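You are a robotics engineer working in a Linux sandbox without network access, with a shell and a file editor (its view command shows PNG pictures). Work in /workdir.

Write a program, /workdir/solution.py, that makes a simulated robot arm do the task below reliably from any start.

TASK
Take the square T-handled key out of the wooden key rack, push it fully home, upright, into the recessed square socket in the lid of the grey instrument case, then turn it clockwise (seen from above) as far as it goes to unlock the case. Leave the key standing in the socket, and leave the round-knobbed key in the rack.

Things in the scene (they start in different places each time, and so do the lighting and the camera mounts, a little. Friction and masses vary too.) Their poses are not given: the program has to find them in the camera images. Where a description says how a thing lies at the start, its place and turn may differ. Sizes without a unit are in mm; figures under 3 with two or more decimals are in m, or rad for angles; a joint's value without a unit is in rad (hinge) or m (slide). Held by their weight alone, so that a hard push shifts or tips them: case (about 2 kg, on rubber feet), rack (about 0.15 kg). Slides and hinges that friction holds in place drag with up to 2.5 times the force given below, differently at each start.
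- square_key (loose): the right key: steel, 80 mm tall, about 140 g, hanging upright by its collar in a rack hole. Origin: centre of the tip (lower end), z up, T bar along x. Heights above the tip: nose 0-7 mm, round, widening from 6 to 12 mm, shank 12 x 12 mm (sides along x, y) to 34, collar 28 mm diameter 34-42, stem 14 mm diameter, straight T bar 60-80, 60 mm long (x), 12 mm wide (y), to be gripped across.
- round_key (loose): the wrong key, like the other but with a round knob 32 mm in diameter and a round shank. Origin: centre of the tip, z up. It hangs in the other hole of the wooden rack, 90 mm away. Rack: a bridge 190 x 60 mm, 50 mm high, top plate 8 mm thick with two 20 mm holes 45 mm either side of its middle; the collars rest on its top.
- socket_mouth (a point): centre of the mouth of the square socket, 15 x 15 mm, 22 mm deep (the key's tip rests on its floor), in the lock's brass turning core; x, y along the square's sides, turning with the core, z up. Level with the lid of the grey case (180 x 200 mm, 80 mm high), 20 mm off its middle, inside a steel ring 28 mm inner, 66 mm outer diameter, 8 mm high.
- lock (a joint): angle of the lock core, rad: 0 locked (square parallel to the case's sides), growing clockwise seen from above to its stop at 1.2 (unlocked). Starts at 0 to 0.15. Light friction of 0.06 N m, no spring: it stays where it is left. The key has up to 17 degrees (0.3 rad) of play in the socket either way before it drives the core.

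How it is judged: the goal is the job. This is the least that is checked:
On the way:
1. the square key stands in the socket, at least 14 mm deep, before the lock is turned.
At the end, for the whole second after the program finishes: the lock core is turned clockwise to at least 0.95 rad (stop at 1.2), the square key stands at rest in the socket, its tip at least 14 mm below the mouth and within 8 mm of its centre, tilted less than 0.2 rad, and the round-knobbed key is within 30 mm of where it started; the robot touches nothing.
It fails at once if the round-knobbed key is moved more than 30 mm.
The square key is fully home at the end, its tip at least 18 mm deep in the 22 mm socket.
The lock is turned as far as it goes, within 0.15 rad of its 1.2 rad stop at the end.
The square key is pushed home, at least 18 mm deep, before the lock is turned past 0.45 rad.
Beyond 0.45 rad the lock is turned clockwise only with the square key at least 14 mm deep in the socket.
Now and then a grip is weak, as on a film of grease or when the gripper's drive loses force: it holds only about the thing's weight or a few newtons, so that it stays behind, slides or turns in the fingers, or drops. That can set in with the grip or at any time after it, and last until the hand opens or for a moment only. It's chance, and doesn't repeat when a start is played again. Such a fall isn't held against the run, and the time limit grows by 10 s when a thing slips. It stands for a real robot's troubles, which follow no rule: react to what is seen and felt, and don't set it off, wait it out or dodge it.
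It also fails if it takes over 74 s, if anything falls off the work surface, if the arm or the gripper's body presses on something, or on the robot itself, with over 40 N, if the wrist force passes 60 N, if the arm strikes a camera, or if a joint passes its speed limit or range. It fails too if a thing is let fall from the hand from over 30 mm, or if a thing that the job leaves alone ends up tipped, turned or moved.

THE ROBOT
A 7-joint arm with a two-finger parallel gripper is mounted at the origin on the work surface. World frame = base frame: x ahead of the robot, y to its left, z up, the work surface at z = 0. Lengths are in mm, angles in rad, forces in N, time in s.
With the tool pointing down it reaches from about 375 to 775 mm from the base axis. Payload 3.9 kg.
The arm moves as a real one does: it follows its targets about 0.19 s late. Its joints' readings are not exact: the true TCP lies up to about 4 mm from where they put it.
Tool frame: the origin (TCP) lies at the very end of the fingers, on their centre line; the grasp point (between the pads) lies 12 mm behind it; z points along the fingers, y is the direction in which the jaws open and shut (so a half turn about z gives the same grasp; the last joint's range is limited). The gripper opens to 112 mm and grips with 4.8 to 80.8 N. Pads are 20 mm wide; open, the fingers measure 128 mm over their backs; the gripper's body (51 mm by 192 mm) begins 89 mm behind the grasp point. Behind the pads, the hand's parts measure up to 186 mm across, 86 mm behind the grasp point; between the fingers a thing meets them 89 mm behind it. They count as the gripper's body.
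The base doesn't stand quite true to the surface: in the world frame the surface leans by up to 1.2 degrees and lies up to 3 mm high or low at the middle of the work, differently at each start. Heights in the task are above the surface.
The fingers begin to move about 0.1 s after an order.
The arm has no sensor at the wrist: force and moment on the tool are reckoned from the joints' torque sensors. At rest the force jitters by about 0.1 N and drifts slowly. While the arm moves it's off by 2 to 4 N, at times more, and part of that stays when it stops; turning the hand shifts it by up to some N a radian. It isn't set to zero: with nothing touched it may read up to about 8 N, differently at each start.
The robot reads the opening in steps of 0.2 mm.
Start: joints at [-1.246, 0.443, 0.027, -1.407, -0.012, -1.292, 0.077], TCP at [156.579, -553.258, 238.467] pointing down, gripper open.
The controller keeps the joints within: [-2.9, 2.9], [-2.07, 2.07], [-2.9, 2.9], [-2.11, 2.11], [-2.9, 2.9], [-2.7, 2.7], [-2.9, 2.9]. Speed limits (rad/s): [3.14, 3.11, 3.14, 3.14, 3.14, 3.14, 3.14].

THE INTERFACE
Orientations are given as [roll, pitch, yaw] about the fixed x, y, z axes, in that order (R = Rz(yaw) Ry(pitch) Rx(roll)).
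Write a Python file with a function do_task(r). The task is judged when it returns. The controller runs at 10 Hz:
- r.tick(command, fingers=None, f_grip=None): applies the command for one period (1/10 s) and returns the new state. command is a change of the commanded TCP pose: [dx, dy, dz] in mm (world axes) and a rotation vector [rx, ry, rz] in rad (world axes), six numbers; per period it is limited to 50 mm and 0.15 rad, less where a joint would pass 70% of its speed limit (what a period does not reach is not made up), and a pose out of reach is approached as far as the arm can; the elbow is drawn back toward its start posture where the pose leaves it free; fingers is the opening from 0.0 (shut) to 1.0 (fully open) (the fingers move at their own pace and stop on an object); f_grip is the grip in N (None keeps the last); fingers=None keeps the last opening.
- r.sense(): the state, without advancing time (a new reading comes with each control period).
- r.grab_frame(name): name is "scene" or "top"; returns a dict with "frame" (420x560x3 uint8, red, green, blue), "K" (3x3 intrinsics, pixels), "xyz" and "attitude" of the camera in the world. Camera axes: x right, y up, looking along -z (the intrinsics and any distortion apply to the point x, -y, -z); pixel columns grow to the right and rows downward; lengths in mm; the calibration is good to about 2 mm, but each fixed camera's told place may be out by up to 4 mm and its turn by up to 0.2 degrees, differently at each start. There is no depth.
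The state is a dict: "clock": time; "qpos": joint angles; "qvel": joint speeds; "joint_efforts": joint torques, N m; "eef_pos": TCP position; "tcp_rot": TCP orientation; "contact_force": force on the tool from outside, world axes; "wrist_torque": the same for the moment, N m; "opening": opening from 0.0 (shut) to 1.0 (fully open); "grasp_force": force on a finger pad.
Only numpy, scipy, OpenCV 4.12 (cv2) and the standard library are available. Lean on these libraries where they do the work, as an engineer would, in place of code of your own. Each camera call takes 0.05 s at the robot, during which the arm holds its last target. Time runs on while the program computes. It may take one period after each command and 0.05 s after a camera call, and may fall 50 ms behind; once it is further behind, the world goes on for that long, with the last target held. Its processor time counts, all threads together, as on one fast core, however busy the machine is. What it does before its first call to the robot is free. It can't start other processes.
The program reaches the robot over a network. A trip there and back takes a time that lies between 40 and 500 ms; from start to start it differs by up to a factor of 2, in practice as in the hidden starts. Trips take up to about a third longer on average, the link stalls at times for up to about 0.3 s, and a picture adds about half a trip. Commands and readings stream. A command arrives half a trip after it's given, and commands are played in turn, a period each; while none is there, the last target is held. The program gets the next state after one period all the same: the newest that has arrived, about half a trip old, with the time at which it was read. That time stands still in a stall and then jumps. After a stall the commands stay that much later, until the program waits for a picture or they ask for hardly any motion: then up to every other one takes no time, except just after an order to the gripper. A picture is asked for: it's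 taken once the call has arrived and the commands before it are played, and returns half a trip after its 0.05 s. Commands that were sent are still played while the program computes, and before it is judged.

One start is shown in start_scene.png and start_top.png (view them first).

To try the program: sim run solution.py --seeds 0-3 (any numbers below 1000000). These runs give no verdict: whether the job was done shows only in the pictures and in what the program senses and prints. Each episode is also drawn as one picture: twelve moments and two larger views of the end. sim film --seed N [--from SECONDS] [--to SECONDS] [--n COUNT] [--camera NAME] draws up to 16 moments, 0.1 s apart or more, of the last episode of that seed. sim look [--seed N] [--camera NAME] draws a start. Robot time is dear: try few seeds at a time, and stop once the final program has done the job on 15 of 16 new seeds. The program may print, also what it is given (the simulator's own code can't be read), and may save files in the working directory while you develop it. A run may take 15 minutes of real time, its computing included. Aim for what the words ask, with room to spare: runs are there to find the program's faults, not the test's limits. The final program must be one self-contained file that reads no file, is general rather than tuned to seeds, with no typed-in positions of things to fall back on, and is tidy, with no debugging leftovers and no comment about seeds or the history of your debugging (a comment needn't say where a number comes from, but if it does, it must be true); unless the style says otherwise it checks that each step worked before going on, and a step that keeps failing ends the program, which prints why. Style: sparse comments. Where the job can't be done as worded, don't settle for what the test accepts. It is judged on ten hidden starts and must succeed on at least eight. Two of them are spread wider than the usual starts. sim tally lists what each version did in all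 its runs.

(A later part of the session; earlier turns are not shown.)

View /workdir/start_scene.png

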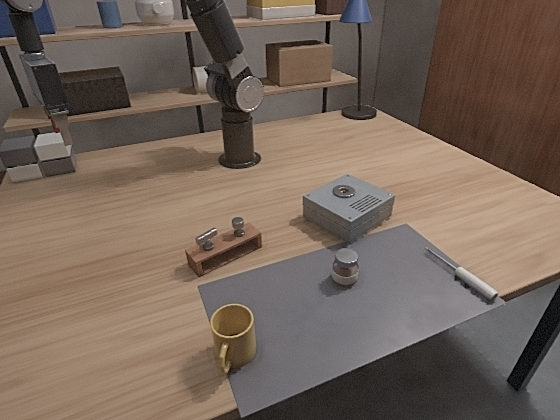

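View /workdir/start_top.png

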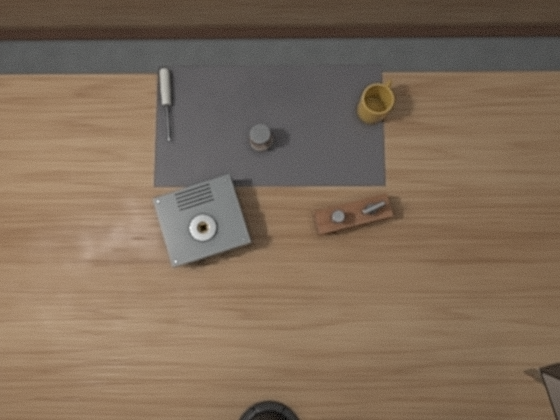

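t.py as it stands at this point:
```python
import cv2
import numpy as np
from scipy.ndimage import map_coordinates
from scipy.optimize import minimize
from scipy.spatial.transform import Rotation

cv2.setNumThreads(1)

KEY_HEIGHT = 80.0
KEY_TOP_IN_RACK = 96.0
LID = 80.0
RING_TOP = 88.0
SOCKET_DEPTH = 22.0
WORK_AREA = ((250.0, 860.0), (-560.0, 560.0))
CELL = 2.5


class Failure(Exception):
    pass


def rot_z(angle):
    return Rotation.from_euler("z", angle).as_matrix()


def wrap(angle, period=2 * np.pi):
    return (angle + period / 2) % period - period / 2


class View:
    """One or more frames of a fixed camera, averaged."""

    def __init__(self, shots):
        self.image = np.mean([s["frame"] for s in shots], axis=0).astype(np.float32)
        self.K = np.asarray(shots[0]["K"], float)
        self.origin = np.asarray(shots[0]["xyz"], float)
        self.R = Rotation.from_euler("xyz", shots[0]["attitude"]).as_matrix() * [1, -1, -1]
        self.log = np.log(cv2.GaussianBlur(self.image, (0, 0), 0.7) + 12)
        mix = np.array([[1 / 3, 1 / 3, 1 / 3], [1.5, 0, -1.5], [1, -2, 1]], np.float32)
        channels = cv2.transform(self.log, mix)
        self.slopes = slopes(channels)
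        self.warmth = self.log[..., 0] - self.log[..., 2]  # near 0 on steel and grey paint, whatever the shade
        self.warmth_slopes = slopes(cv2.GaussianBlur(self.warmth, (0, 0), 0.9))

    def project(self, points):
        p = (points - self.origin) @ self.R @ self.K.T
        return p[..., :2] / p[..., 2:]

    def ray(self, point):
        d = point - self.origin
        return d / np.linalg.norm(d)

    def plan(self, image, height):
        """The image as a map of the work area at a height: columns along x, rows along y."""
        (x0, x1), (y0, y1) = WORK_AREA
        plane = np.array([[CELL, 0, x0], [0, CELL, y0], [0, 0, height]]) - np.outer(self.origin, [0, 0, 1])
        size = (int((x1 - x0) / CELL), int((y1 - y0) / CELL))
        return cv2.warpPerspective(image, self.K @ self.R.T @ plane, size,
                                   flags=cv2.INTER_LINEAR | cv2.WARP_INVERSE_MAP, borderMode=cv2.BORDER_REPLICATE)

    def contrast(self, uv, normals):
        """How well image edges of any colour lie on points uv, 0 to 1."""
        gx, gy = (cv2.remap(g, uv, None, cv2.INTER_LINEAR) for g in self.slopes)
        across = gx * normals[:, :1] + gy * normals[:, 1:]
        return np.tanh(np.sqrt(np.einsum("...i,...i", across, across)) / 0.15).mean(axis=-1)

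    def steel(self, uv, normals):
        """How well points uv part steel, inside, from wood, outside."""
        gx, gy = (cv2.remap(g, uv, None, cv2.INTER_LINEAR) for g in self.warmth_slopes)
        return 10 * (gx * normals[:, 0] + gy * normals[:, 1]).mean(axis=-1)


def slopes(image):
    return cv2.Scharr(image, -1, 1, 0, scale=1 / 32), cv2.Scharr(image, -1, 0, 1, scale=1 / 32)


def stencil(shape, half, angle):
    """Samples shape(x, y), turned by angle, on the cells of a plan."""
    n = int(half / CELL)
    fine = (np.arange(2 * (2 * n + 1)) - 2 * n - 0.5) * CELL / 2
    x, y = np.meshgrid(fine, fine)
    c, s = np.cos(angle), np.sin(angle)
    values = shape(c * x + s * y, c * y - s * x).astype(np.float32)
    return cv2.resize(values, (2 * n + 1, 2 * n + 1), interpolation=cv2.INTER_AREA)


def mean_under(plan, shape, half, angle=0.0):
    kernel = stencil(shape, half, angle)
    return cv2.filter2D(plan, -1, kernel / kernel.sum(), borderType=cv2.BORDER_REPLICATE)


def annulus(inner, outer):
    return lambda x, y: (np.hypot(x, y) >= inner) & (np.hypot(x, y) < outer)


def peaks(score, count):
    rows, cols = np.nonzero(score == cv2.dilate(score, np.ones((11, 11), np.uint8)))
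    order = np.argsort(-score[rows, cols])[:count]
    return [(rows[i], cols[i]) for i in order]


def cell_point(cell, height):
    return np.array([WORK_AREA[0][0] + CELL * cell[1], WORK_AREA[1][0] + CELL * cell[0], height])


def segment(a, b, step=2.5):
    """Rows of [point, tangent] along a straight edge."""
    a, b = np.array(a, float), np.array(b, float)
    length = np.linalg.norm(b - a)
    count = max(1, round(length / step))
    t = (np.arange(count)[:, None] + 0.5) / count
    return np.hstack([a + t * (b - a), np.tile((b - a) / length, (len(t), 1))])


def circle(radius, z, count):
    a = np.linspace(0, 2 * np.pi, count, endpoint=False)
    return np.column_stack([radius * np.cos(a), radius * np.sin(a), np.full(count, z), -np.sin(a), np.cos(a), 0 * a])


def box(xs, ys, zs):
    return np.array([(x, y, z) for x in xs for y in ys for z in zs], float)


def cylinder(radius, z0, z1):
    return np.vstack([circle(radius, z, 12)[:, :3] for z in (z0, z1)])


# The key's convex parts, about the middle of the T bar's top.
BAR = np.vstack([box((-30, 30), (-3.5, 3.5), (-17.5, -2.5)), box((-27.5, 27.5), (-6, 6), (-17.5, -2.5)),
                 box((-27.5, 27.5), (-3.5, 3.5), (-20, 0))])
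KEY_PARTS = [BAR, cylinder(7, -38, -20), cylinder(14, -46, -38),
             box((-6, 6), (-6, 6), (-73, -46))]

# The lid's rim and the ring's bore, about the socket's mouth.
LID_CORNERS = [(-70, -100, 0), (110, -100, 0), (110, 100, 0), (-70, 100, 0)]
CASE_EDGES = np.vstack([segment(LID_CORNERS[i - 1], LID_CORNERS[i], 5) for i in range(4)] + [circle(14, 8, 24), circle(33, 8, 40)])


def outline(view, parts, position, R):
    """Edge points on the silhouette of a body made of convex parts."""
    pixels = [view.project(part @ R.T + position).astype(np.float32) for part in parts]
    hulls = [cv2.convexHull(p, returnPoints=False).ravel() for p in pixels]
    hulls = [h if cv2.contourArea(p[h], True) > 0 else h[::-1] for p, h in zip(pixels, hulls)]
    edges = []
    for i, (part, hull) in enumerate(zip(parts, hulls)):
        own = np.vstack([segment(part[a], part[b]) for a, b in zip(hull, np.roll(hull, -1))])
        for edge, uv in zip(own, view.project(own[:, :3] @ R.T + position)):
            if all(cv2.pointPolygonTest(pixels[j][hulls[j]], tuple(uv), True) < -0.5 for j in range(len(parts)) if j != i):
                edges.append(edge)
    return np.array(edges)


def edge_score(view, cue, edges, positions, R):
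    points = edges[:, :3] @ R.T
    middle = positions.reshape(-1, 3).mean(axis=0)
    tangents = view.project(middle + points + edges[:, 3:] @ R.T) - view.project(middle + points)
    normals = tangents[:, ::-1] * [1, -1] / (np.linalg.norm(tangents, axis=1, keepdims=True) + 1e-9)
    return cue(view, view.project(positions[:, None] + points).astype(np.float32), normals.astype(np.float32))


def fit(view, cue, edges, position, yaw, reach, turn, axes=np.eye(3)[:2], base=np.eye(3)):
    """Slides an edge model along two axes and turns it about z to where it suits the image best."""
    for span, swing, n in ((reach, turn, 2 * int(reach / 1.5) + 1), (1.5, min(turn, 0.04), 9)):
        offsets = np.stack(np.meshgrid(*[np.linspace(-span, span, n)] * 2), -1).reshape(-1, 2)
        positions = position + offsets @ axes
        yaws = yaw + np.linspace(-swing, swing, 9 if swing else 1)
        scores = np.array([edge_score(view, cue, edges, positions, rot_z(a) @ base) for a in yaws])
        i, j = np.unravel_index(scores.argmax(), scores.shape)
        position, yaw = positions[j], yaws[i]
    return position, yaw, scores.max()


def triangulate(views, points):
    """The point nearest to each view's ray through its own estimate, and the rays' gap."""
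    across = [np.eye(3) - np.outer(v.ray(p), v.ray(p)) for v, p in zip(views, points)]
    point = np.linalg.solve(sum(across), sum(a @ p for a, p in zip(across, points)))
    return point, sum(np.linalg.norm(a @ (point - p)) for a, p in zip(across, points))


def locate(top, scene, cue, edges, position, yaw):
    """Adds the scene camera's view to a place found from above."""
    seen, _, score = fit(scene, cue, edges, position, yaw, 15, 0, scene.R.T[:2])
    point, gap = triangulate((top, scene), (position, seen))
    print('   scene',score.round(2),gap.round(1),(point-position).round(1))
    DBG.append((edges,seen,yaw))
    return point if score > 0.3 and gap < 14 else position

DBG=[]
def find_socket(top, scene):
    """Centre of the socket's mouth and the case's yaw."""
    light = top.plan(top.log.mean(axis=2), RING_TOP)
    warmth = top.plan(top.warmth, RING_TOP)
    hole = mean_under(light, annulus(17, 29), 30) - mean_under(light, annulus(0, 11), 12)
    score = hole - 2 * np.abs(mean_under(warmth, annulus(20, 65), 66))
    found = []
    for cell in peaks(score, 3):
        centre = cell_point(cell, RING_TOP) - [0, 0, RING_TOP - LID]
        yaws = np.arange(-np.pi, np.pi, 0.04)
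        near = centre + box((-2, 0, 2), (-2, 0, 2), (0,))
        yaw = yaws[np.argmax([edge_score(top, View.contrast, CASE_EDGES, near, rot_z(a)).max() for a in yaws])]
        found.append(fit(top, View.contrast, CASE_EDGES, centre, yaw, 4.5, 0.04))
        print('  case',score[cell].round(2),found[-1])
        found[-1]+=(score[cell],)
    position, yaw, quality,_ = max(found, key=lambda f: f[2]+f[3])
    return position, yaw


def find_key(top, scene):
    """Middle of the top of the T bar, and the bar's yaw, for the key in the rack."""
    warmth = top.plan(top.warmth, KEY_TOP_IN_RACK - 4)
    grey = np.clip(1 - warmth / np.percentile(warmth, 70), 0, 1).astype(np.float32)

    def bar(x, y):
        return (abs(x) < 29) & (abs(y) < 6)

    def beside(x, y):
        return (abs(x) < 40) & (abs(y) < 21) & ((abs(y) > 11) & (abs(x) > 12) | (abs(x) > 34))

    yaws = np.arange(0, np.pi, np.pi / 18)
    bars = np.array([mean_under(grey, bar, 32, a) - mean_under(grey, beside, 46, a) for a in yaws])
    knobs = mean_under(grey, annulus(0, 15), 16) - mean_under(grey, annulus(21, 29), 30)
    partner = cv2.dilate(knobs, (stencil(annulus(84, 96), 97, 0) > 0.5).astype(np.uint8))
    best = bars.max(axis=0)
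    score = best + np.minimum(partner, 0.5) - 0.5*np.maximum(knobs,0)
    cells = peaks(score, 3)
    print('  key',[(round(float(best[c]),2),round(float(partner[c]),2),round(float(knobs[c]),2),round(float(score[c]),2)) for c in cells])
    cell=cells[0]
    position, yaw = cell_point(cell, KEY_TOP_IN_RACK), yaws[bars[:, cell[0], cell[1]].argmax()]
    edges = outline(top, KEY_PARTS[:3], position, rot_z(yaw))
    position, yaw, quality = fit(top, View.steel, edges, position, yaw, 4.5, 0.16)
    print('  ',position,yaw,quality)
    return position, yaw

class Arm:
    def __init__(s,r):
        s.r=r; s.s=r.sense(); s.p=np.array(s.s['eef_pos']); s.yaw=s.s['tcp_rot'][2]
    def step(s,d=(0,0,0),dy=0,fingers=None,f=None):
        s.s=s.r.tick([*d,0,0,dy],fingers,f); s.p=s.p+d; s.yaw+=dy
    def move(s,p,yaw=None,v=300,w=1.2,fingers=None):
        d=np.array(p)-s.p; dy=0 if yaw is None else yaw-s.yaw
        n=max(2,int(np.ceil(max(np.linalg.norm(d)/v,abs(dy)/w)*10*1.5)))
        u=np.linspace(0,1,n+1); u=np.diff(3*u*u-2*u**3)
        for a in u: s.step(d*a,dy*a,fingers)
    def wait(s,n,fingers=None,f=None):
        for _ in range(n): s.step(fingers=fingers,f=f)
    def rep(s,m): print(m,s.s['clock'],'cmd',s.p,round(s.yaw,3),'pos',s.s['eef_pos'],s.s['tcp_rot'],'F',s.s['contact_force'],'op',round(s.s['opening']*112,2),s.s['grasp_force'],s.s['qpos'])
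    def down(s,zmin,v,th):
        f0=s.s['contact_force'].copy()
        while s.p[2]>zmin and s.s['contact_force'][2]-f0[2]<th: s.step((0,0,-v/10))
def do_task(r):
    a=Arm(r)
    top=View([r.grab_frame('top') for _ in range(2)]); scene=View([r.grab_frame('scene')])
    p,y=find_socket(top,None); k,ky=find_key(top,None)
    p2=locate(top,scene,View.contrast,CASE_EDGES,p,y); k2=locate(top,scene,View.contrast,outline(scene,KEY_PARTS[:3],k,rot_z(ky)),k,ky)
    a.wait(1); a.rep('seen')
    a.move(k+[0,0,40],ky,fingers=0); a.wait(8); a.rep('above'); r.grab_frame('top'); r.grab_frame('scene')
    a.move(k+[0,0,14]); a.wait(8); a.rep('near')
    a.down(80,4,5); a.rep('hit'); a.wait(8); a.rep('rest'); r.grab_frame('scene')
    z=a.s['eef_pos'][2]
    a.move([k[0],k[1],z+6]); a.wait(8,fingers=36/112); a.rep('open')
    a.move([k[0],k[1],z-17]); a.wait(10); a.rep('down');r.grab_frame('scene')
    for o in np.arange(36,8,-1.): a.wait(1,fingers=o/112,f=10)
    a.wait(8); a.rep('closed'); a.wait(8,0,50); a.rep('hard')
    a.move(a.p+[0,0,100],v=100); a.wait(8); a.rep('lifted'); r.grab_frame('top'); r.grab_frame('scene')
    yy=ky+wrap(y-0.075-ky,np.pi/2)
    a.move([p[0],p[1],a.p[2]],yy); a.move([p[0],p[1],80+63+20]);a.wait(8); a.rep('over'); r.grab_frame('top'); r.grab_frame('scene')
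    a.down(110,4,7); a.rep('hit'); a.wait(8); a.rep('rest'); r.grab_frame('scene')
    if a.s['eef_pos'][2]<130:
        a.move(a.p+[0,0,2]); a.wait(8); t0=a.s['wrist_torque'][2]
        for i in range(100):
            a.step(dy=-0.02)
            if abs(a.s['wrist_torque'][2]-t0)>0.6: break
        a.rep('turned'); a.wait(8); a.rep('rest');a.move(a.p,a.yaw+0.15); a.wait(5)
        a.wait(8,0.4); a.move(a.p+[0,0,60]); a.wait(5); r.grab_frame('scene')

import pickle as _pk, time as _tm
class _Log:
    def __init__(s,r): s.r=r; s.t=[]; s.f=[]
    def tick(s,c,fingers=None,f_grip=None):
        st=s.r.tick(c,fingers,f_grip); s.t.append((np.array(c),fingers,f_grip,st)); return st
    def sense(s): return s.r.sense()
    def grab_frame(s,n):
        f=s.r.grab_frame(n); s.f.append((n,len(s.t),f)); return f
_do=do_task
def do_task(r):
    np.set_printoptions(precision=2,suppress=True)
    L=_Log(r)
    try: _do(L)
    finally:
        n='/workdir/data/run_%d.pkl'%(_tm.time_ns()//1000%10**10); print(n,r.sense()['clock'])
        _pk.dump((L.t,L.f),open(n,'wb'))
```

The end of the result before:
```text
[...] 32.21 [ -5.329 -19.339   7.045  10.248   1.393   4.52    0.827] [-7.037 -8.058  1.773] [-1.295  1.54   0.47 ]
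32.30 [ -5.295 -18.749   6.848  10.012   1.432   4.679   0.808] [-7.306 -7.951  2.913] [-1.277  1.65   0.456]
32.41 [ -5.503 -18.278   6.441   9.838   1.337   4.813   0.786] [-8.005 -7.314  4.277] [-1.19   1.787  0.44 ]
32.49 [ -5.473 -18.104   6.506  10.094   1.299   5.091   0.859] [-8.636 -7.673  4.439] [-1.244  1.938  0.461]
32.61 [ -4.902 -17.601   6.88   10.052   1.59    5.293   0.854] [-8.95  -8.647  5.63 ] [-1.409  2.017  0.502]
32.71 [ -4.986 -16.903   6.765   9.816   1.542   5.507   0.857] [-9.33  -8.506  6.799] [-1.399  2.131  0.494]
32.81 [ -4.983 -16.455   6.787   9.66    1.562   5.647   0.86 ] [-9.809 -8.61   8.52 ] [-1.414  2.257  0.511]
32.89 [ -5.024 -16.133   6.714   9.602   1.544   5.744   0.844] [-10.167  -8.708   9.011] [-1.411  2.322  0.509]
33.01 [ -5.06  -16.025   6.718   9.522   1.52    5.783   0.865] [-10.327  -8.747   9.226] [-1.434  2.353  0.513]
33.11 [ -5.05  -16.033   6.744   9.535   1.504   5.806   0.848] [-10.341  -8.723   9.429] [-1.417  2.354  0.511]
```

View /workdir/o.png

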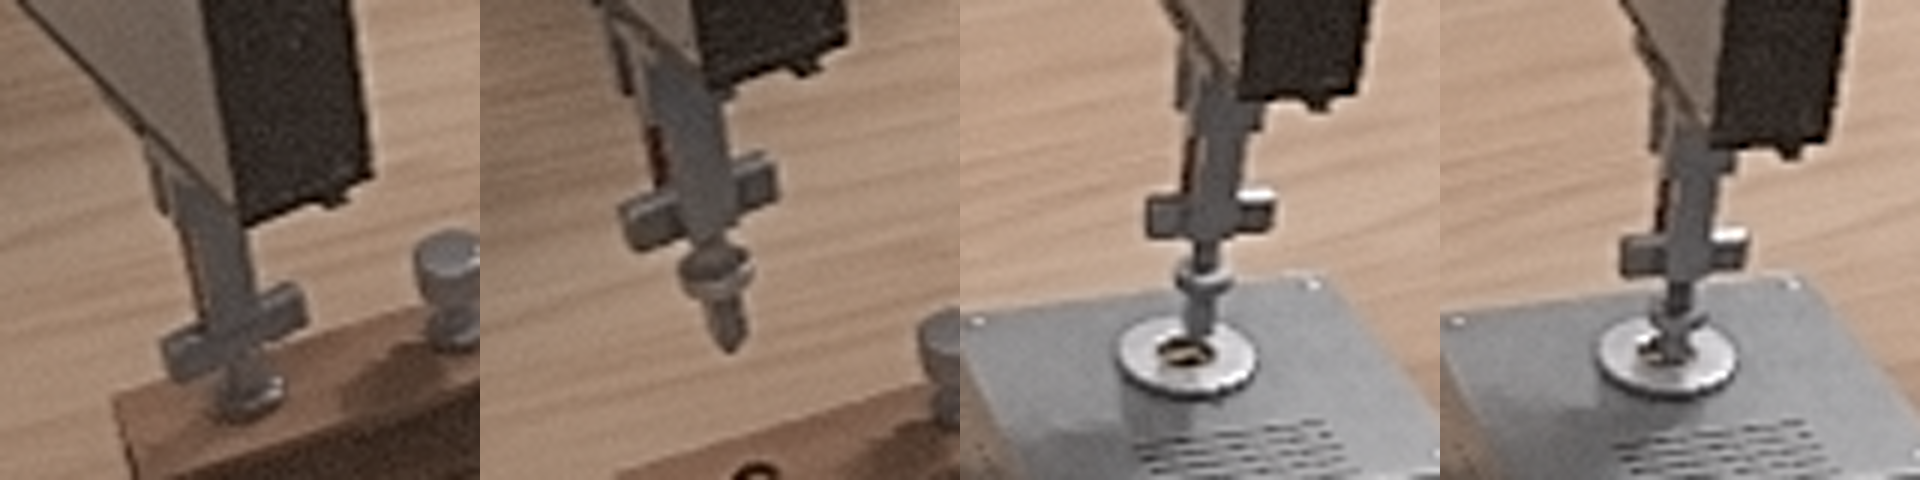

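```bash
cd /workdir; cat > solution.py <<'E'
"""Takes the square T key from its rack, seats it in the case's socket and unlocks the case.

Lengths are in mm. The cameras and the arm disagree by more than the socket's clearance,
so pictures give first estimates and touch settles the rest.
"""
import cv2
import numpy as np
from scipy.ndimage import uniform_filter
from scipy.spatial.transform import Rotation

cv2.setNumThreads(1)

X, Y, Z = np.eye(3)
KEY_LENGTH = 80.0
BAR_WIDTH = 12.0
KEY_TOP_IN_RACK = 96.0
LID = 80.0
RING_HEIGHT = 8.0
SOCKET_DEPTH = 22.0
LOCK_STOP = 1.2
LOCK_START = 0.075
KEY_PLAY = 0.3

FULL_OPENING = 112.0
GRIP_DEPTH = 18.0  # fingertips below the key's top: any deeper and they meet the wider stem
CARRY_GRIP = 60.0
TURN_GRIP = 35.0  # low enough that the jaws give before the case turns
SIDE_STIFFNESS = 2.7  # N/mm at the held key's tip

WORK_AREA = ((250.0, 860.0), (-560.0, 560.0))
CELL = 2.5


class Failure(Exception):
    """The job can't go on."""


class Slip(Exception):
    """The key is not where the hand should have it."""


def spin(axis, angle):
    return Rotation.from_rotvec(axis * angle).as_matrix()


def pointing_down(yaw):
    return spin(Z, yaw) @ spin(X, np.pi)


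def wrap(angle, period=2 * np.pi):
    return (angle + period / 2) % period - period / 2


def azimuth(vector):
    return np.arctan2(vector[1], vector[0])


# ---------------------------------------------------------------- shapes

def segment(a, b, step=2.5):
    """Rows of [point, tangent] along a straight edge."""
    length = np.linalg.norm(b - a)
    count = max(1, round(length / step))
    t = (np.arange(count)[:, None] + 0.5) / count
    return np.hstack([a + t * (b - a), np.tile((b - a) / length, (count, 1))])


def circle(radius, z, count=12):
    a = np.linspace(0, 2 * np.pi, count, endpoint=False)
    return np.column_stack([radius * np.cos(a), radius * np.sin(a), np.full(count, z), -np.sin(a), np.cos(a), 0 * a])


def box(xs, ys, zs):
    return np.array([(x, y, z) for x in xs for y in ys for z in zs], float)


def cone(r0, z0, r1, z1):
    return np.vstack([circle(r0, z0), circle(r1, z1)])[:, :3]


# The key's convex parts, about the middle of the top of its round-edged bar.
BAR = np.vstack([box((-30, 30), (-3.5, 3.5), (-17.5, -2.5)), box((-27.5, 27.5), (-6, 6), (-17.5, -2.5)),
                 box((-27.5, 27.5), (-3.5, 3.5), (-20, 0))])
KEY_HEAD = [BAR, cone(7, -38, 7, -20), cone(14, -46, 14, -38)]
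WHOLE_KEY = KEY_HEAD + [np.vstack([box((-6, 6), (-6, 6), (-73, -46)), circle(3, -80)[:, :3]])]
KEY_TIP = -KEY_LENGTH * Z

# The lid's rim and the steel ring, about the socket's mouth.
LID_CORNERS = box((-70, 110), (-100, 100), (0,))[[0, 2, 3, 1]]
CASE_EDGES = np.vstack([segment(LID_CORNERS[i - 1], LID_CORNERS[i], 5) for i in range(4)]
                       + [circle(14, RING_HEIGHT, 24), circle(33, RING_HEIGHT, 40)])


# ---------------------------------------------------------------- vision

def slopes(image):
    return cv2.Scharr(image, -1, 1, 0, scale=1 / 32), cv2.Scharr(image, -1, 0, 1, scale=1 / 32)


class View:
    """The average of some frames from one camera."""

    def __init__(self, shots):
        self.image = np.mean([s["frame"] for s in shots], axis=0, dtype=np.float32)
        self.K = np.asarray(shots[0]["K"], float)
        self.origin = np.asarray(shots[0]["xyz"], float)
        self.R = Rotation.from_euler("xyz", shots[0]["attitude"]).as_matrix() * [1, -1, -1]
        log = np.log(cv2.GaussianBlur(self.image, (0, 0), 0.7) + 12)
        self.colour = cv2.transform(log, np.array([[1 / 3, 1 / 3, 1 / 3], [1.5, 0, -1.5], [1, -2, 1]]))
        self.warmth = log[..., 0] - log[..., 2]  # near 0 on steel and grey paint, whatever the shade
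        self.colour_slopes = slopes(self.colour)
        self.warmth_slopes = slopes(cv2.GaussianBlur(self.warmth, (0, 0), 0.9))

    def project(self, points):
        p = (points - self.origin) @ (self.R @ self.K.T)
        return p[..., :2] / p[..., 2:]

    def axes(self, point):
        """The level and the upward direction square to the line of sight."""
        ray = point - self.origin
        level = np.cross(ray, Z)
        axes = np.array([level, np.cross(level, ray)])
        return axes / np.linalg.norm(axes, axis=1, keepdims=True)

    def at_height(self, point, height):
        """Where the line of sight through a point has a given height."""
        ray = point - self.origin
        return point + ray * (height - point[2]) / ray[2]

    def plan(self, image, height):
        """The image as a map of the work area at a height: columns along x, rows along y."""
        (x0, x1), (y0, y1) = WORK_AREA
        plane = np.array([[CELL, 0, x0], [0, CELL, y0], [0, 0, height]]) - np.outer(self.origin, Z)
        size = (int((x1 - x0) / CELL), int((y1 - y0) / CELL))
        return cv2.warpPerspective(image, self.K @ self.R.T @ plane, size,
                                   flags=cv2.INTER_LINEAR | cv2.WARP_INVERSE_MAP, borderMode=cv2.BORDER_REPLICATE)

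    def contrast(self, uv, normals):
        """How well image edges of any colour lie on points uv, 0 to 1."""
        gx, gy = (cv2.remap(g, uv, None, cv2.INTER_LINEAR) for g in self.colour_slopes)
        across = gx * normals[:, :1] + gy * normals[:, 1:]
        return np.tanh(np.sqrt(np.einsum("...i,...i", across, across)) / 0.15).mean(axis=-1)

    def steel(self, uv, normals):
        """How well points uv part steel, inside, from wood, outside."""
        gx, gy = (cv2.remap(g, uv, None, cv2.INTER_LINEAR) for g in self.warmth_slopes)
        return 10 * (gx * normals[:, 0] + gy * normals[:, 1]).mean(axis=-1)

    def outline(self, parts, position, R, screens=()):
        """Edge points on the silhouette of a body of convex parts, less those behind convex screens."""
        pixels = [self.project(p).astype(np.float32) for p in [part @ R.T + position for part in parts] + list(screens)]
        hulls = [cv2.convexHull(p, returnPoints=False).ravel() for p in pixels]
        hulls = [h if cv2.contourArea(p[h], True) > 0 else h[::-1] for p, h in zip(pixels, hulls)]
        edges = []
        for i, (part, hull) in enumerate(zip(parts, hulls)):
            own = np.vstack([segment(part[a], part[b]) for a, b in zip(hull, np.roll(hull, -1))])
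            others = [p[h] for j, (p, h) in enumerate(zip(pixels, hulls)) if j != i]
            edges += [edge for edge, uv in zip(own, self.project(own[:, :3] @ R.T + position))
                      if all(cv2.pointPolygonTest(other, tuple(uv), True) < -0.5 for other in others)]
        return np.array(edges)

    def score(self, cue, edges, positions, R):
        points, middle = edges[:, :3] @ R.T, positions.mean(axis=0)
        tangents = self.project(middle + points + edges[:, 3:] @ R.T) - self.project(middle + points)
        normals = tangents[:, ::-1] * [1, -1] / (np.linalg.norm(tangents, axis=1, keepdims=True) + 1e-9)
        return cue(self, self.project(positions[:, None] + points).astype(np.float32), normals.astype(np.float32))

    def fit(self, cue, edges, position, R, reach, turn=0.0, axis=Z, slide=None):
        """Slides an edge model and turns it about an axis to suit the image: position, angle, score."""
        slide = self.axes(position) if slide is None else slide
        angle = 0.0
        for span, step, swing, notch in ((reach, 1.5, turn, 0.05), (1.5, 0.375, min(turn, 0.04), 0.01)):
            line = np.arange(-span, span + 1e-6, step)
            positions = position + box(line, line, (0,))[:, :2] @ slide
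            angles = angle + notch * np.arange(-round(swing / notch), round(swing / notch) + 1)
            scores = np.array([self.score(cue, edges, positions, spin(axis, a) @ R) for a in angles])
            i, j = np.unravel_index(scores.argmax(), scores.shape)
            position, angle = positions[j], angles[i]
        return position, angle, scores.max()


def stencil(shape, half, angle=0.0):
    """Samples shape(x, y), turned by an angle, on the cells of a plan."""
    n = int(half / CELL)
    fine = (np.arange(4 * n + 2) - 2 * n - 0.5) * CELL / 2
    x, y = np.meshgrid(fine, fine)
    c, s = np.cos(angle), np.sin(angle)
    values = shape(c * x + s * y, c * y - s * x).astype(np.float32)
    return cv2.resize(values, (2 * n + 1, 2 * n + 1), interpolation=cv2.INTER_AREA)


def mean_under(plan, shape, half, angle=0.0):
    kernel = stencil(shape, half, angle)
    return cv2.filter2D(plan, -1, kernel / kernel.sum(), borderType=cv2.BORDER_REPLICATE)


def annulus(inner, outer):
    return lambda x, y: (np.hypot(x, y) >= inner) & (np.hypot(x, y) < outer)


def peaks(score, count):
    rows, cols = np.nonzero(score == cv2.dilate(score, np.ones((11, 11), np.uint8)))
    return [(rows[i], cols[i]) for i in np.argsort(-score[rows, cols])[:count]]


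def cell_point(cell, height):
    return np.array([WORK_AREA[0][0] + CELL * cell[1], WORK_AREA[1][0] + CELL * cell[0], height])


def find_socket(top):
    """The socket's mouth and the case's yaw: a dark hole in grey, with the lid's rim around it."""
    light, warmth = (top.plan(image, LID + RING_HEIGHT) for image in (top.colour[..., 0], top.warmth))
    hole = mean_under(light, annulus(17, 29), 30) - mean_under(light, annulus(0, 11), 12)
    likeness = hole - 2 * np.abs(mean_under(warmth, annulus(20, 65), 66))
    for cell in peaks(likeness, 4):
        centre = cell_point(cell, LID)
        near = centre + box((-2, 0, 2), (-2, 0, 2), (0,))
        yaw = max(np.arange(-np.pi, np.pi, 0.04),
                  key=lambda a: top.score(View.contrast, CASE_EDGES, near, spin(Z, a)).max())
        mouth, turn, score = top.fit(View.contrast, CASE_EDGES, centre, spin(Z, yaw), 4.5, 0.05, slide=[X, Y])
        if score > 0.38:
            return mouth, yaw + turn
    raise Failure("the case is not to be seen")


def find_key_in_rack(top):
    """The top of the T bar and its yaw: a grey bar on wood, 90 mm from a grey knob."""
    warmth = top.plan(top.warmth, KEY_TOP_IN_RACK - 4)
    grey = np.clip(1 - warmth / np.percentile(warmth, 70), 0, 1).astype(np.float32)

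    def bar(x, y):
        return (abs(x) < 29) & (abs(y) < 6)

    def around(x, y):
        return (abs(x) < 40) & (abs(y) < 21) & ((abs(y) > 11) & (abs(x) > 12) | (abs(x) > 34))

    yaws = np.arange(0, np.pi, np.pi / 18)
    bars = np.array([mean_under(grey, bar, 32, a) - mean_under(grey, around, 46, a) for a in yaws])
    knobs = mean_under(grey, annulus(0, 15), 16) - mean_under(grey, annulus(21, 29), 30)
    partner = cv2.dilate(knobs, (stencil(annulus(84, 96), 97) > 0.5).astype(np.uint8))
    likeness = bars.max(axis=0) + np.minimum(partner, 0.5) - 0.5 * np.maximum(knobs, 0)
    found = []
    for cell in peaks(likeness, 3):
        start, yaw = cell_point(cell, KEY_TOP_IN_RACK), yaws[bars[:, cell[0], cell[1]].argmax()]
        edges = top.outline(KEY_HEAD, start, spin(Z, yaw))
        position, turn, score = top.fit(View.steel, edges, start, spin(Z, yaw), 4.5, 0.15, slide=[X, Y])
        found.append((score + likeness[cell], position, yaw + turn))
    print("DBG key cands", [round(float(f[0]), 2) for f in found])
    score, position, yaw = max(found, key=lambda f: f[0])
    if score < 1.15:
        raise Failure("the square key is not to be seen in the rack")
    return position, yaw


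def add_height(top, scene, edges, position, yaw):
    """Moves a place found from above along its line of sight to agree with the scene camera.

    Returns that place and the scene camera's own estimate.
    """
    seen, _, score = scene.fit(View.contrast, edges, position, spin(Z, yaw), 16.5)
    print("DBG scene", score, scene.axes(seen) @ (seen - position))
    if score < 0.35:
        return position, position
    up = scene.axes(seen)[1]
    rise = top.at_height(position, position[2] + 1) - position
    place = position + rise * (up @ (seen - position)) / (up @ rise)
    return place, place + (seen - place) @ scene.axes(seen).T @ scene.axes(seen)


# ---------------------------------------------------------------- arm

class Arm:
    """Keeps track of the commanded pose, which the readings follow late."""

    def __init__(self, robot):
        self.robot = robot
        self.state = robot.sense()
        self.lag = 6  # periods from a command to the reading that shows it done
        self.holding = False
        self.adopt_reading()

    def adopt_reading(self):
        self.p, self.R = self.position, self.orientation

    @property
    def position(self):
        return np.array(self.state["eef_pos"], float)

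    @property
    def orientation(self):
        return Rotation.from_euler("xyz", self.state["tcp_rot"]).as_matrix()

    @property
    def force(self):
        return np.array(self.state["contact_force"], float)

    @property
    def opening(self):
        return self.state["opening"] * FULL_OPENING

    def look(self, camera, frames=1):
        start = self.robot.sense()["clock"]
        shots = [self.robot.grab_frame(camera) for _ in range(frames)]
        self.state = self.robot.sense()
        if frames > 1:
            self.lag = int(np.clip(round(2.5 + 10 * (self.state["clock"] - start) / frames), 4, 10))
        return View(shots)

    def step(self, p=None, R=None, opening=None, grip=None):
        p, R = self.p if p is None else p, self.R if R is None else R
        command = np.r_[p - self.p, Rotation.from_matrix(R @ self.R.T).as_rotvec()]
        self.p, self.R = np.array(p, float), R
        self.state = self.robot.tick(command, None if opening is None else opening / FULL_OPENING, grip)
        if self.holding and self.opening < BAR_WIDTH - 4:
            self.holding = False
            raise Slip("the key left the fingers")

    def wait(self, periods=None, **fingers):
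        for _ in range(periods or self.lag):
            self.step(**fingers)

    def mean_force(self, periods=3):
        forces = []
        for _ in range(periods):
            self.step()
            forces.append(self.force)
        return np.mean(forces, axis=0)

    def wrist_angle(self, p, R):
        """The hand's turn about its own axis, from the middle of the last joint's range."""
        x = spin(Z, -azimuth(p)) @ Rotation.align_vectors([-Z], [R[:, 2]])[0].apply(R[:, 0])
        return azimuth(x)

    def glide(self, p, R=None, speed=350.0, **fingers):
        """Moves on an arc about the base, turning the hand the way that its last joint allows."""
        R = self.R if R is None else R
        ends = []
        for q, S in ((self.p, self.R), (p, R)):
            lean = Rotation.align_vectors([spin(Z, -azimuth(q)) @ S[:, 2]], [-Z])[0].as_rotvec()
            ends.append(np.r_[np.hypot(*q[:2]), azimuth(q), q[2], self.wrist_angle(q, S), lean])
        start, change = ends[0], ends[1] - ends[0]
        length = np.linalg.norm([change[0], change[1] * max(start[0], ends[1][0]), change[2]])
        angle = np.hypot(abs(change[1] + change[3]), np.linalg.norm(change[4:])) + 0.3 * abs(change[1])
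        ramp = int(np.clip(np.sqrt(length + 200 * angle) / 3, 1, 5))
        cruise = max(ramp, int(np.ceil(10 * max(length / speed, angle / 1.3))))
        for share in np.cumsum(np.convolve(np.ones(cruise) / cruise, np.ones(ramp) / ramp)):
            radius, bearing, z, wrist, *lean = start + share * change
            around = spin(Z, bearing)
            self.step(around @ [radius, 0, z], around @ spin(np.array(lean), 1) @ pointing_down(wrist), **fingers)

    def arrived(self):
        turn = Rotation.from_matrix(self.R @ self.orientation.T).magnitude()
        return np.linalg.norm(self.position - self.p) < 2.0 and turn < 0.02

    def move(self, p, R=None, speed=350.0, **fingers):
        """A move through free space, checked on arrival."""
        R = self.R if R is None else R
        for _ in range(3):
            self.glide(p, R, speed, **fingers)
            for _ in range(self.lag + 12):
                self.step()
                if self.arrived():
                    return
            self.adopt_reading()
        raise Failure(f"the arm does not get to {np.round(p)}")

    def press(self, lowest, rest, force=7.0):
        """Goes down until something pushes back (True) or the TCP is at its lowest (False).

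        The command stays only a little ahead of the reading, which bounds the force on any link.
        """
        felt = waited = 0
        while felt < 2:
            z = max(lowest, self.p[2] - 1.2, min(self.p[2], self.position[2] - 4.5))
            waited = waited + 1 if self.p[2] - z < 0.05 else 0
            if waited > self.lag + 4:
                return z > lowest
            self.step(np.r_[self.p[:2], z])
            felt = felt + 1 if self.force[2] - rest[2] > force else 0
        self.step(np.r_[self.p[:2], max(self.p[2], self.position[2] - 2.5)])
        return True


# ---------------------------------------------------------------- finding the socket by touch

class SocketBelief:
    """Where the socket's mouth may be, as odds on a grid in the arm's own coordinates."""

    STEP = 0.75

    def __init__(self, centre, yaw, spread):
        line = np.arange(-21, 21.1, self.STEP)
        self.frame = spin(Z, yaw)
        offsets = np.stack(np.meshgrid(line, line, np.arange(-12, 12.1), indexing="ij"), axis=-1)
        self.points = centre + offsets @ self.frame.T
        self.odds = (1 + np.sum((offsets / spread) ** 2, axis=-1) / 6) ** -4.5

    def weigh(self, *errors, doubt):
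        """Takes in a measurement, given as its errors at each grid point in standard deviations."""
        self.odds *= np.exp(-0.5 * sum(e ** 2 for e in errors)) + doubt
        self.odds /= self.odds.sum()

    def sighted(self, point, axes):
        errors = (self.points - point) @ axes.T
        self.weigh(errors[..., 0] / 1.2, errors[..., 1] / 1.5, doubt=0.003)

    def blocked(self, tip, push):
        """The tip was stopped short of home, with a sideways push on it."""
        off = ((tip - self.points) @ self.frame)[..., :2]
        square, radius = np.abs(off).max(axis=-1), np.linalg.norm(off, axis=-1) + 1e-9
        in_mouth, in_ring = square < 4.5, radius < 11
        depth = np.select([in_mouth, in_ring], [6.5, 0.0], -RING_HEIGHT)
        bend = np.where(in_mouth[..., None], off - np.clip(off, -1.0, 1.0),
                        off * (in_ring * np.maximum(1 - 8 / radius, 0))[..., None])
        miss = np.linalg.norm((push @ self.frame)[:2] + SIDE_STIFFNESS * bend, axis=-1)
        self.odds[square < 0.8] *= 0.2
        self.weigh((self.points[..., 2] - depth - tip[2]) / 1.3, miss / (1.3 + 0.2 * np.linalg.norm(push[:2])),
                   doubt=1e-4)

    def best(self):
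        """The middle of the likeliest patch that the key's nose can find at one try."""
        flat = self.odds.sum(axis=2)
        i, j = np.unravel_index(uniform_filter(flat, 9, mode="constant").argmax(), flat.shape)
        patch = np.s_[max(i - 5, 0):i + 6, max(j - 5, 0):j + 6]
        return np.average(self.points[patch].reshape(-1, 3), axis=0, weights=self.odds[patch].ravel())


# ---------------------------------------------------------------- the job

class Job:
    def __init__(self, robot):
        self.arm = arm = Arm(robot)
        self.top, self.scene = arm.look("top", 2), arm.look("scene", 2)
        mouth, self.case_yaw = find_socket(self.top)
        self.mouth, self.mouth_seen = add_height(self.top, self.scene, CASE_EDGES, mouth, self.case_yaw)
        key, self.key_yaw = find_key_in_rack(self.top)
        edges = self.scene.outline(KEY_HEAD, key, spin(Z, self.key_yaw))
        self.key, self.key_seen = add_height(self.top, self.scene, edges, key, self.key_yaw)
        self.held_p, self.held_R = -GRIP_DEPTH * Z, spin(X, np.pi)  # the key's pose in the tool frame
        print("DBG", self.mouth, self.case_yaw, self.key, self.key_yaw, arm.lag)

    def say(self, text):
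        print(f"{self.arm.state['clock']:5.1f} s  {text}")

    def key_pose(self):
        R = self.arm.orientation
        return self.arm.position + R @ self.held_p, R @ self.held_R

    def tip(self):
        position, R = self.key_pose()
        return position + R @ KEY_TIP

    def hand_for(self, tip, yaw):
        """The hand's pose that stands the held key upright with its tip at a point."""
        R = spin(Z, yaw) @ self.held_R.T
        return tip - KEY_TIP - R @ self.held_p, R

    def close_on_bar(self):
        """Closes slowly; returns how far off centre the first pad found the bar."""
        arm = self.arm
        jaw = arm.R[:, 1]
        readings = []
        for opening in [*np.arange(arm.opening - 2, 7, -2.0)] + [0] * (arm.lag + 6):
            arm.step(opening=opening, grip=10)
            readings.append((arm.opening, arm.state["grasp_force"], arm.force @ jaw))
            if arm.state["grasp_force"] > 6 and arm.opening < BAR_WIDTH + 1:
                break
        openings, pads, side = np.array(readings).T
        first = max(1, np.argmax(pads > 0.1))
        gap = (openings[first - 1:first + 1].mean() - BAR_WIDTH) / 2
        push = side[first:].mean() - side[max(0, first - 3):first].mean()
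        print("DBG close", gap, push, np.array(readings)[max(0, first - 3):].T)
        offset = jaw * np.sign(push) * gap if gap > 1.5 and abs(push) > 0.4 else np.zeros(3)
        arm.step(arm.p + offset / 2, opening=0, grip=CARRY_GRIP)
        arm.step(arm.p + offset / 2)
        arm.wait(3)
        if abs(arm.opening - BAR_WIDTH) > 3:
            raise Slip(f"the fingers closed to {arm.opening:.1f} mm, not on the bar")
        arm.holding = True
        self.held_p, self.held_R = -GRIP_DEPTH * Z, spin(X, np.pi)
        return offset

    def take_from_rack(self):
        arm = self.arm
        bearing = azimuth(self.key)
        self.key_yaw = bearing + 0.95 + wrap(self.key_yaw - bearing - 0.95, np.pi)
        guess = self.top.at_height(self.key, (self.key[2] + KEY_TOP_IN_RACK) / 2)
        arm.glide(guess + 45 * Z, pointing_down(self.key_yaw), speed=450, opening=0, grip=20)
        arm.move(guess + 13 * Z)
        if not arm.press(guess[2] - 14, arm.mean_force(), 5.0):
            raise Failure("the fingertips did not find the top of the key")
        touched = self.top.at_height(self.key, arm.position[2])
        arm.glide(touched + 5 * Z)
        arm.wait(2)
        arm.wait(3, opening=36)
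        arm.move(touched - (GRIP_DEPTH + 0.5) * Z, speed=50)
        arm.wait(2)
        offset = self.close_on_bar()
        self.mouth_guess = self.top.at_height(self.mouth, self.mouth[2] + touched[2] - self.key[2]) + offset
        self.say(f"key gripped {touched} {offset}")
        arm.glide(arm.p + 110 * Z, speed=130)

    def see_held_key(self, parts, reach, turn):
        """The held key's top as the scene camera has it, its swing in the jaws, and the fit's score."""
        arm = self.arm
        view = arm.look("scene")
        position, R = self.key_pose()
        half = arm.opening / 2 + 10
        fingers = arm.position + box((-11, 11), (-half, half), (-80, 1)) @ arm.orientation.T
        edges = view.outline(parts, position, R, [fingers])
        start = position + self.mouth_seen - self.mouth_guess
        seen, swing, score = view.fit(View.contrast, edges, start, R, reach, turn, arm.orientation[:, 1])
        print("DBG held", view.axes(seen) @ (seen - start), swing, score)
        DBG.append((view, edges, seen, spin(arm.orientation[:, 1], swing) @ R))
        return seen, swing, score

    def insert(self):
        arm = self.arm
        bearing = azimuth(self.mouth_guess)
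        wanted = np.clip(self.key_yaw, bearing - 0.1, bearing + 1.8)
        self.yaw = wanted + wrap(self.case_yaw - LOCK_START - wanted, np.pi / 2)
        p, R = self.hand_for(self.mouth_guess + 28 * Z, self.yaw)
        arm.glide(np.r_[p[:2], max(arm.p[2], p[2])], R)
        arm.move(p, R)
        seen, swing, score = self.see_held_key(WHOLE_KEY, 13.5, 0.4)
        belief = SocketBelief(self.mouth_guess, self.yaw, np.array([3.0, 3.0, 2.5]))
        tip_seen = seen + spin(arm.orientation[:, 1], swing) @ self.key_pose()[1] @ KEY_TIP
        belief.sighted(self.tip() + self.mouth_seen - tip_seen, self.scene.axes(self.mouth_seen))
        mouth = belief.best()
        arm.move(*self.hand_for(mouth + 12 * Z, self.yaw))
        rest = arm.mean_force()
        for _ in range(9):
            print("DBG aim", mouth - self.mouth_guess)
            if not arm.press(self.hand_for(mouth - (SOCKET_DEPTH + 8) * Z, self.yaw)[0][2], rest, 9.0):
                raise Slip("the key met nothing firm")
            push = arm.mean_force(2) - rest
            tip = self.tip()
            self.say(f"stopped at {mouth[2] - tip[2]:.1f} push {push}")
            if mouth[2] - tip[2] > 15:
                self.rest = rest
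                return
            belief.blocked(np.r_[self.hand_tip_xy(), tip[2]], push)
            previous, mouth = mouth, belief.best()
            near = np.linalg.norm((mouth - previous)[:2]) < 4
            height = tip[2] + 2 if near else max(tip[2], mouth[2]) + RING_HEIGHT + 1
            arm.glide(*self.hand_for(np.r_[previous[:2], height], self.yaw))
            arm.glide(*self.hand_for(np.r_[mouth[:2], height], self.yaw))
            arm.wait()
        raise Failure("the key does not go into the socket")

    def hand_tip_xy(self):
        return (self.arm.p + self.arm.R @ (self.held_p + self.held_R @ KEY_TIP))[:2]

    def turn(self):
        arm = self.arm
        seen, swing, score = self.see_held_key(KEY_HEAD, 13.5, 0.2)
        print("DBG home", self.scene.axes(seen) @ (seen - self.mouth_seen - (KEY_LENGTH - SOCKET_DEPTH) * Z))
        arm.step(np.r_[arm.p[:2], arm.position[2] - 0.9], grip=TURN_GRIP)
        stop = self.yaw + LOCK_START - LOCK_STOP - KEY_PLAY
        yaw, torques = self.yaw, []
        while yaw > stop - 0.2:
            yaw -= 0.05 if yaw > stop + 0.15 else 0.015
            side = (arm.force - self.rest) * [1, 1, 0]
            size = np.linalg.norm(side) + 1e-9
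            arm.step(arm.p + side / size * min(0.5, max(size - 3, 0) * 0.3 / arm.lag), pointing_down(yaw))
            torques.append(arm.state["wrist_torque"][2])
            if yaw < stop + 0.15 and torques[-1] - np.median(torques[-12:]) > 0.35:
                break
        self.say(f"turned {yaw - stop:.2f} {wrap(arm.state['tcp_rot'][2] - stop):.2f}")
        arm.wait()
        arm.glide(arm.p, pointing_down(stop + 0.03))
        arm.wait()

    def let_go(self):
        arm = self.arm
        arm.holding = False
        for opening in (12, 13, 14, 16, 19, 24, 32, 44):
            arm.step(opening=opening, grip=10)
        arm.wait(3)
        arm.move(arm.p + 60 * Z, speed=120)
        arm.look("scene")

    def run(self):
        self.take_from_rack()
        self.insert()
        self.turn()
        self.let_go()

DBG = []

def do_task(r):
    try:
        Job(r).run()
    except (Failure, Slip) as failure:
        print("Stopped:", failure)
E
cat >> logw.py <<'E'
        out=[]
        for v,e,p,R in globals().get('DBG',[]):
            h,s=32,6; uv=v.project(e[:,:3]@R.T+p); c=v.project(p-[0,0,30]).astype(int)
            im=np.pad(v.image,((h,h),(h,h),(0,0)))[c[1]:c[1]+2*h,c[0]:c[0]+2*h,::-1].astype(np.uint8)
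            im=cv2.resize(im,None,fx=s,fy=s,interpolation=cv2.INTER_CUBIC)
            for q in (uv-c+h+.5)*s-.5: cv2.circle(im,tuple(int(round(a)) for a in q),1,(0,0,255),-1)
            out.append(im)
        if out: cv2.imwrite(n[:-4]+'.png',np.hstack(out))
E
cat solution.py logw.py > t.py; sim run t.py --seeds 0-1
```

```text
seed 0: ran (34.25 s, 1.52 s of it while the program computed)
  peaks (forces smoothed over 0.04 s; joint_speed as a share of its limit): {'wrist_N': 19.97, 'joint_speed': 0.27}
  printed:
    DBG scene 0.73408675 [-4.85 10.14]
    DBG key cands [1.81, 1.11, 1.11]
    DBG scene 0.6325703 [-1.86  7.13]
    DBG [557.93 144.27  91.89] -0.1915926535897905 [ 584.58 -305.71  103.93] 1.8598621771937625 5
    DBG close 1.340446030330062 0.49059574334348266 [[19.42 18.   15.63 13.73 11.84]
     [ 0.    0.    0.    0.22 10.  ]
     [-5.09 -4.79 -4.6  -4.61 -4.07]]
     12.5 s  key gripped [ 585.57 -307.22   97.22] [0. 0. 0.]
    DBG held [ 1.88 -1.87] 0.02 0.8075949
    DBG aim [-2.18 -1.96  0.92]
     23.5 s  stopped at 25.3 push [-7.88  4.82 20.19]
    DBG held [ 2.63 -0.75] -0.030000000000000002 0.819224
    DBG home [-0.38 -2.83]
     28.8 s  turned -0.21 -0.13
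    /workdir/data/run_6950775596.pkl 32.8667
seed 1: ran (31.93 s, 1.25 s of it while the program computed)
  peaks (forces smoothed over 0.04 s; joint_speed as a share of its limit): {'wrist_N': 37.45, 'joint_speed': 0.27}
  printed:
    DBG scene 0.7942886 [-6.02 -4.85]
    DBG key cands [1.59, 1.06, 1.04]
    DBG scene 0.7294052 [-3.39 -7.87]
    DBG [ 515.42 -266.85   74.58] 0.36840734641021 [586.71 400.68  86.47] 1.1317304763960305 5
    DBG close 3.8267261373773405 1.2541648670014833 [[24.63 22.49 20.6  18.71 16.58 14.44 12.79 12.08]
     [ 0.    0.    0.    0.27  0.46  0.52  0.6   9.95]
     [-4.8  -4.53 -4.49 -3.77 -3.33 -3.23 -3.71 -2.72]]
     11.3 s  key gripped [585.29 396.9   96.6 ] [ 3.46 -1.63  0.  ]
    DBG held [0.37 4.5 ] -0.01 0.8132091
    DBG aim [ 2.23 -0.01 -2.35]
     21.6 s  stopped at 22.8 push [-6.28  0.13 24.72]
    DBG held [1.5  2.25] -0.03 0.78762597
    DBG home [ 1.   -1.71]
     26.8 s  turned -0.21 -0.15
    /workdir/data/run_6934430895.pkl 30.4917
seed 0 drawn, picture: /workdir/pics/film_5_0.png
seed 1 drawn, picture: /workdir/pics/film_5_1.png
2 run
```

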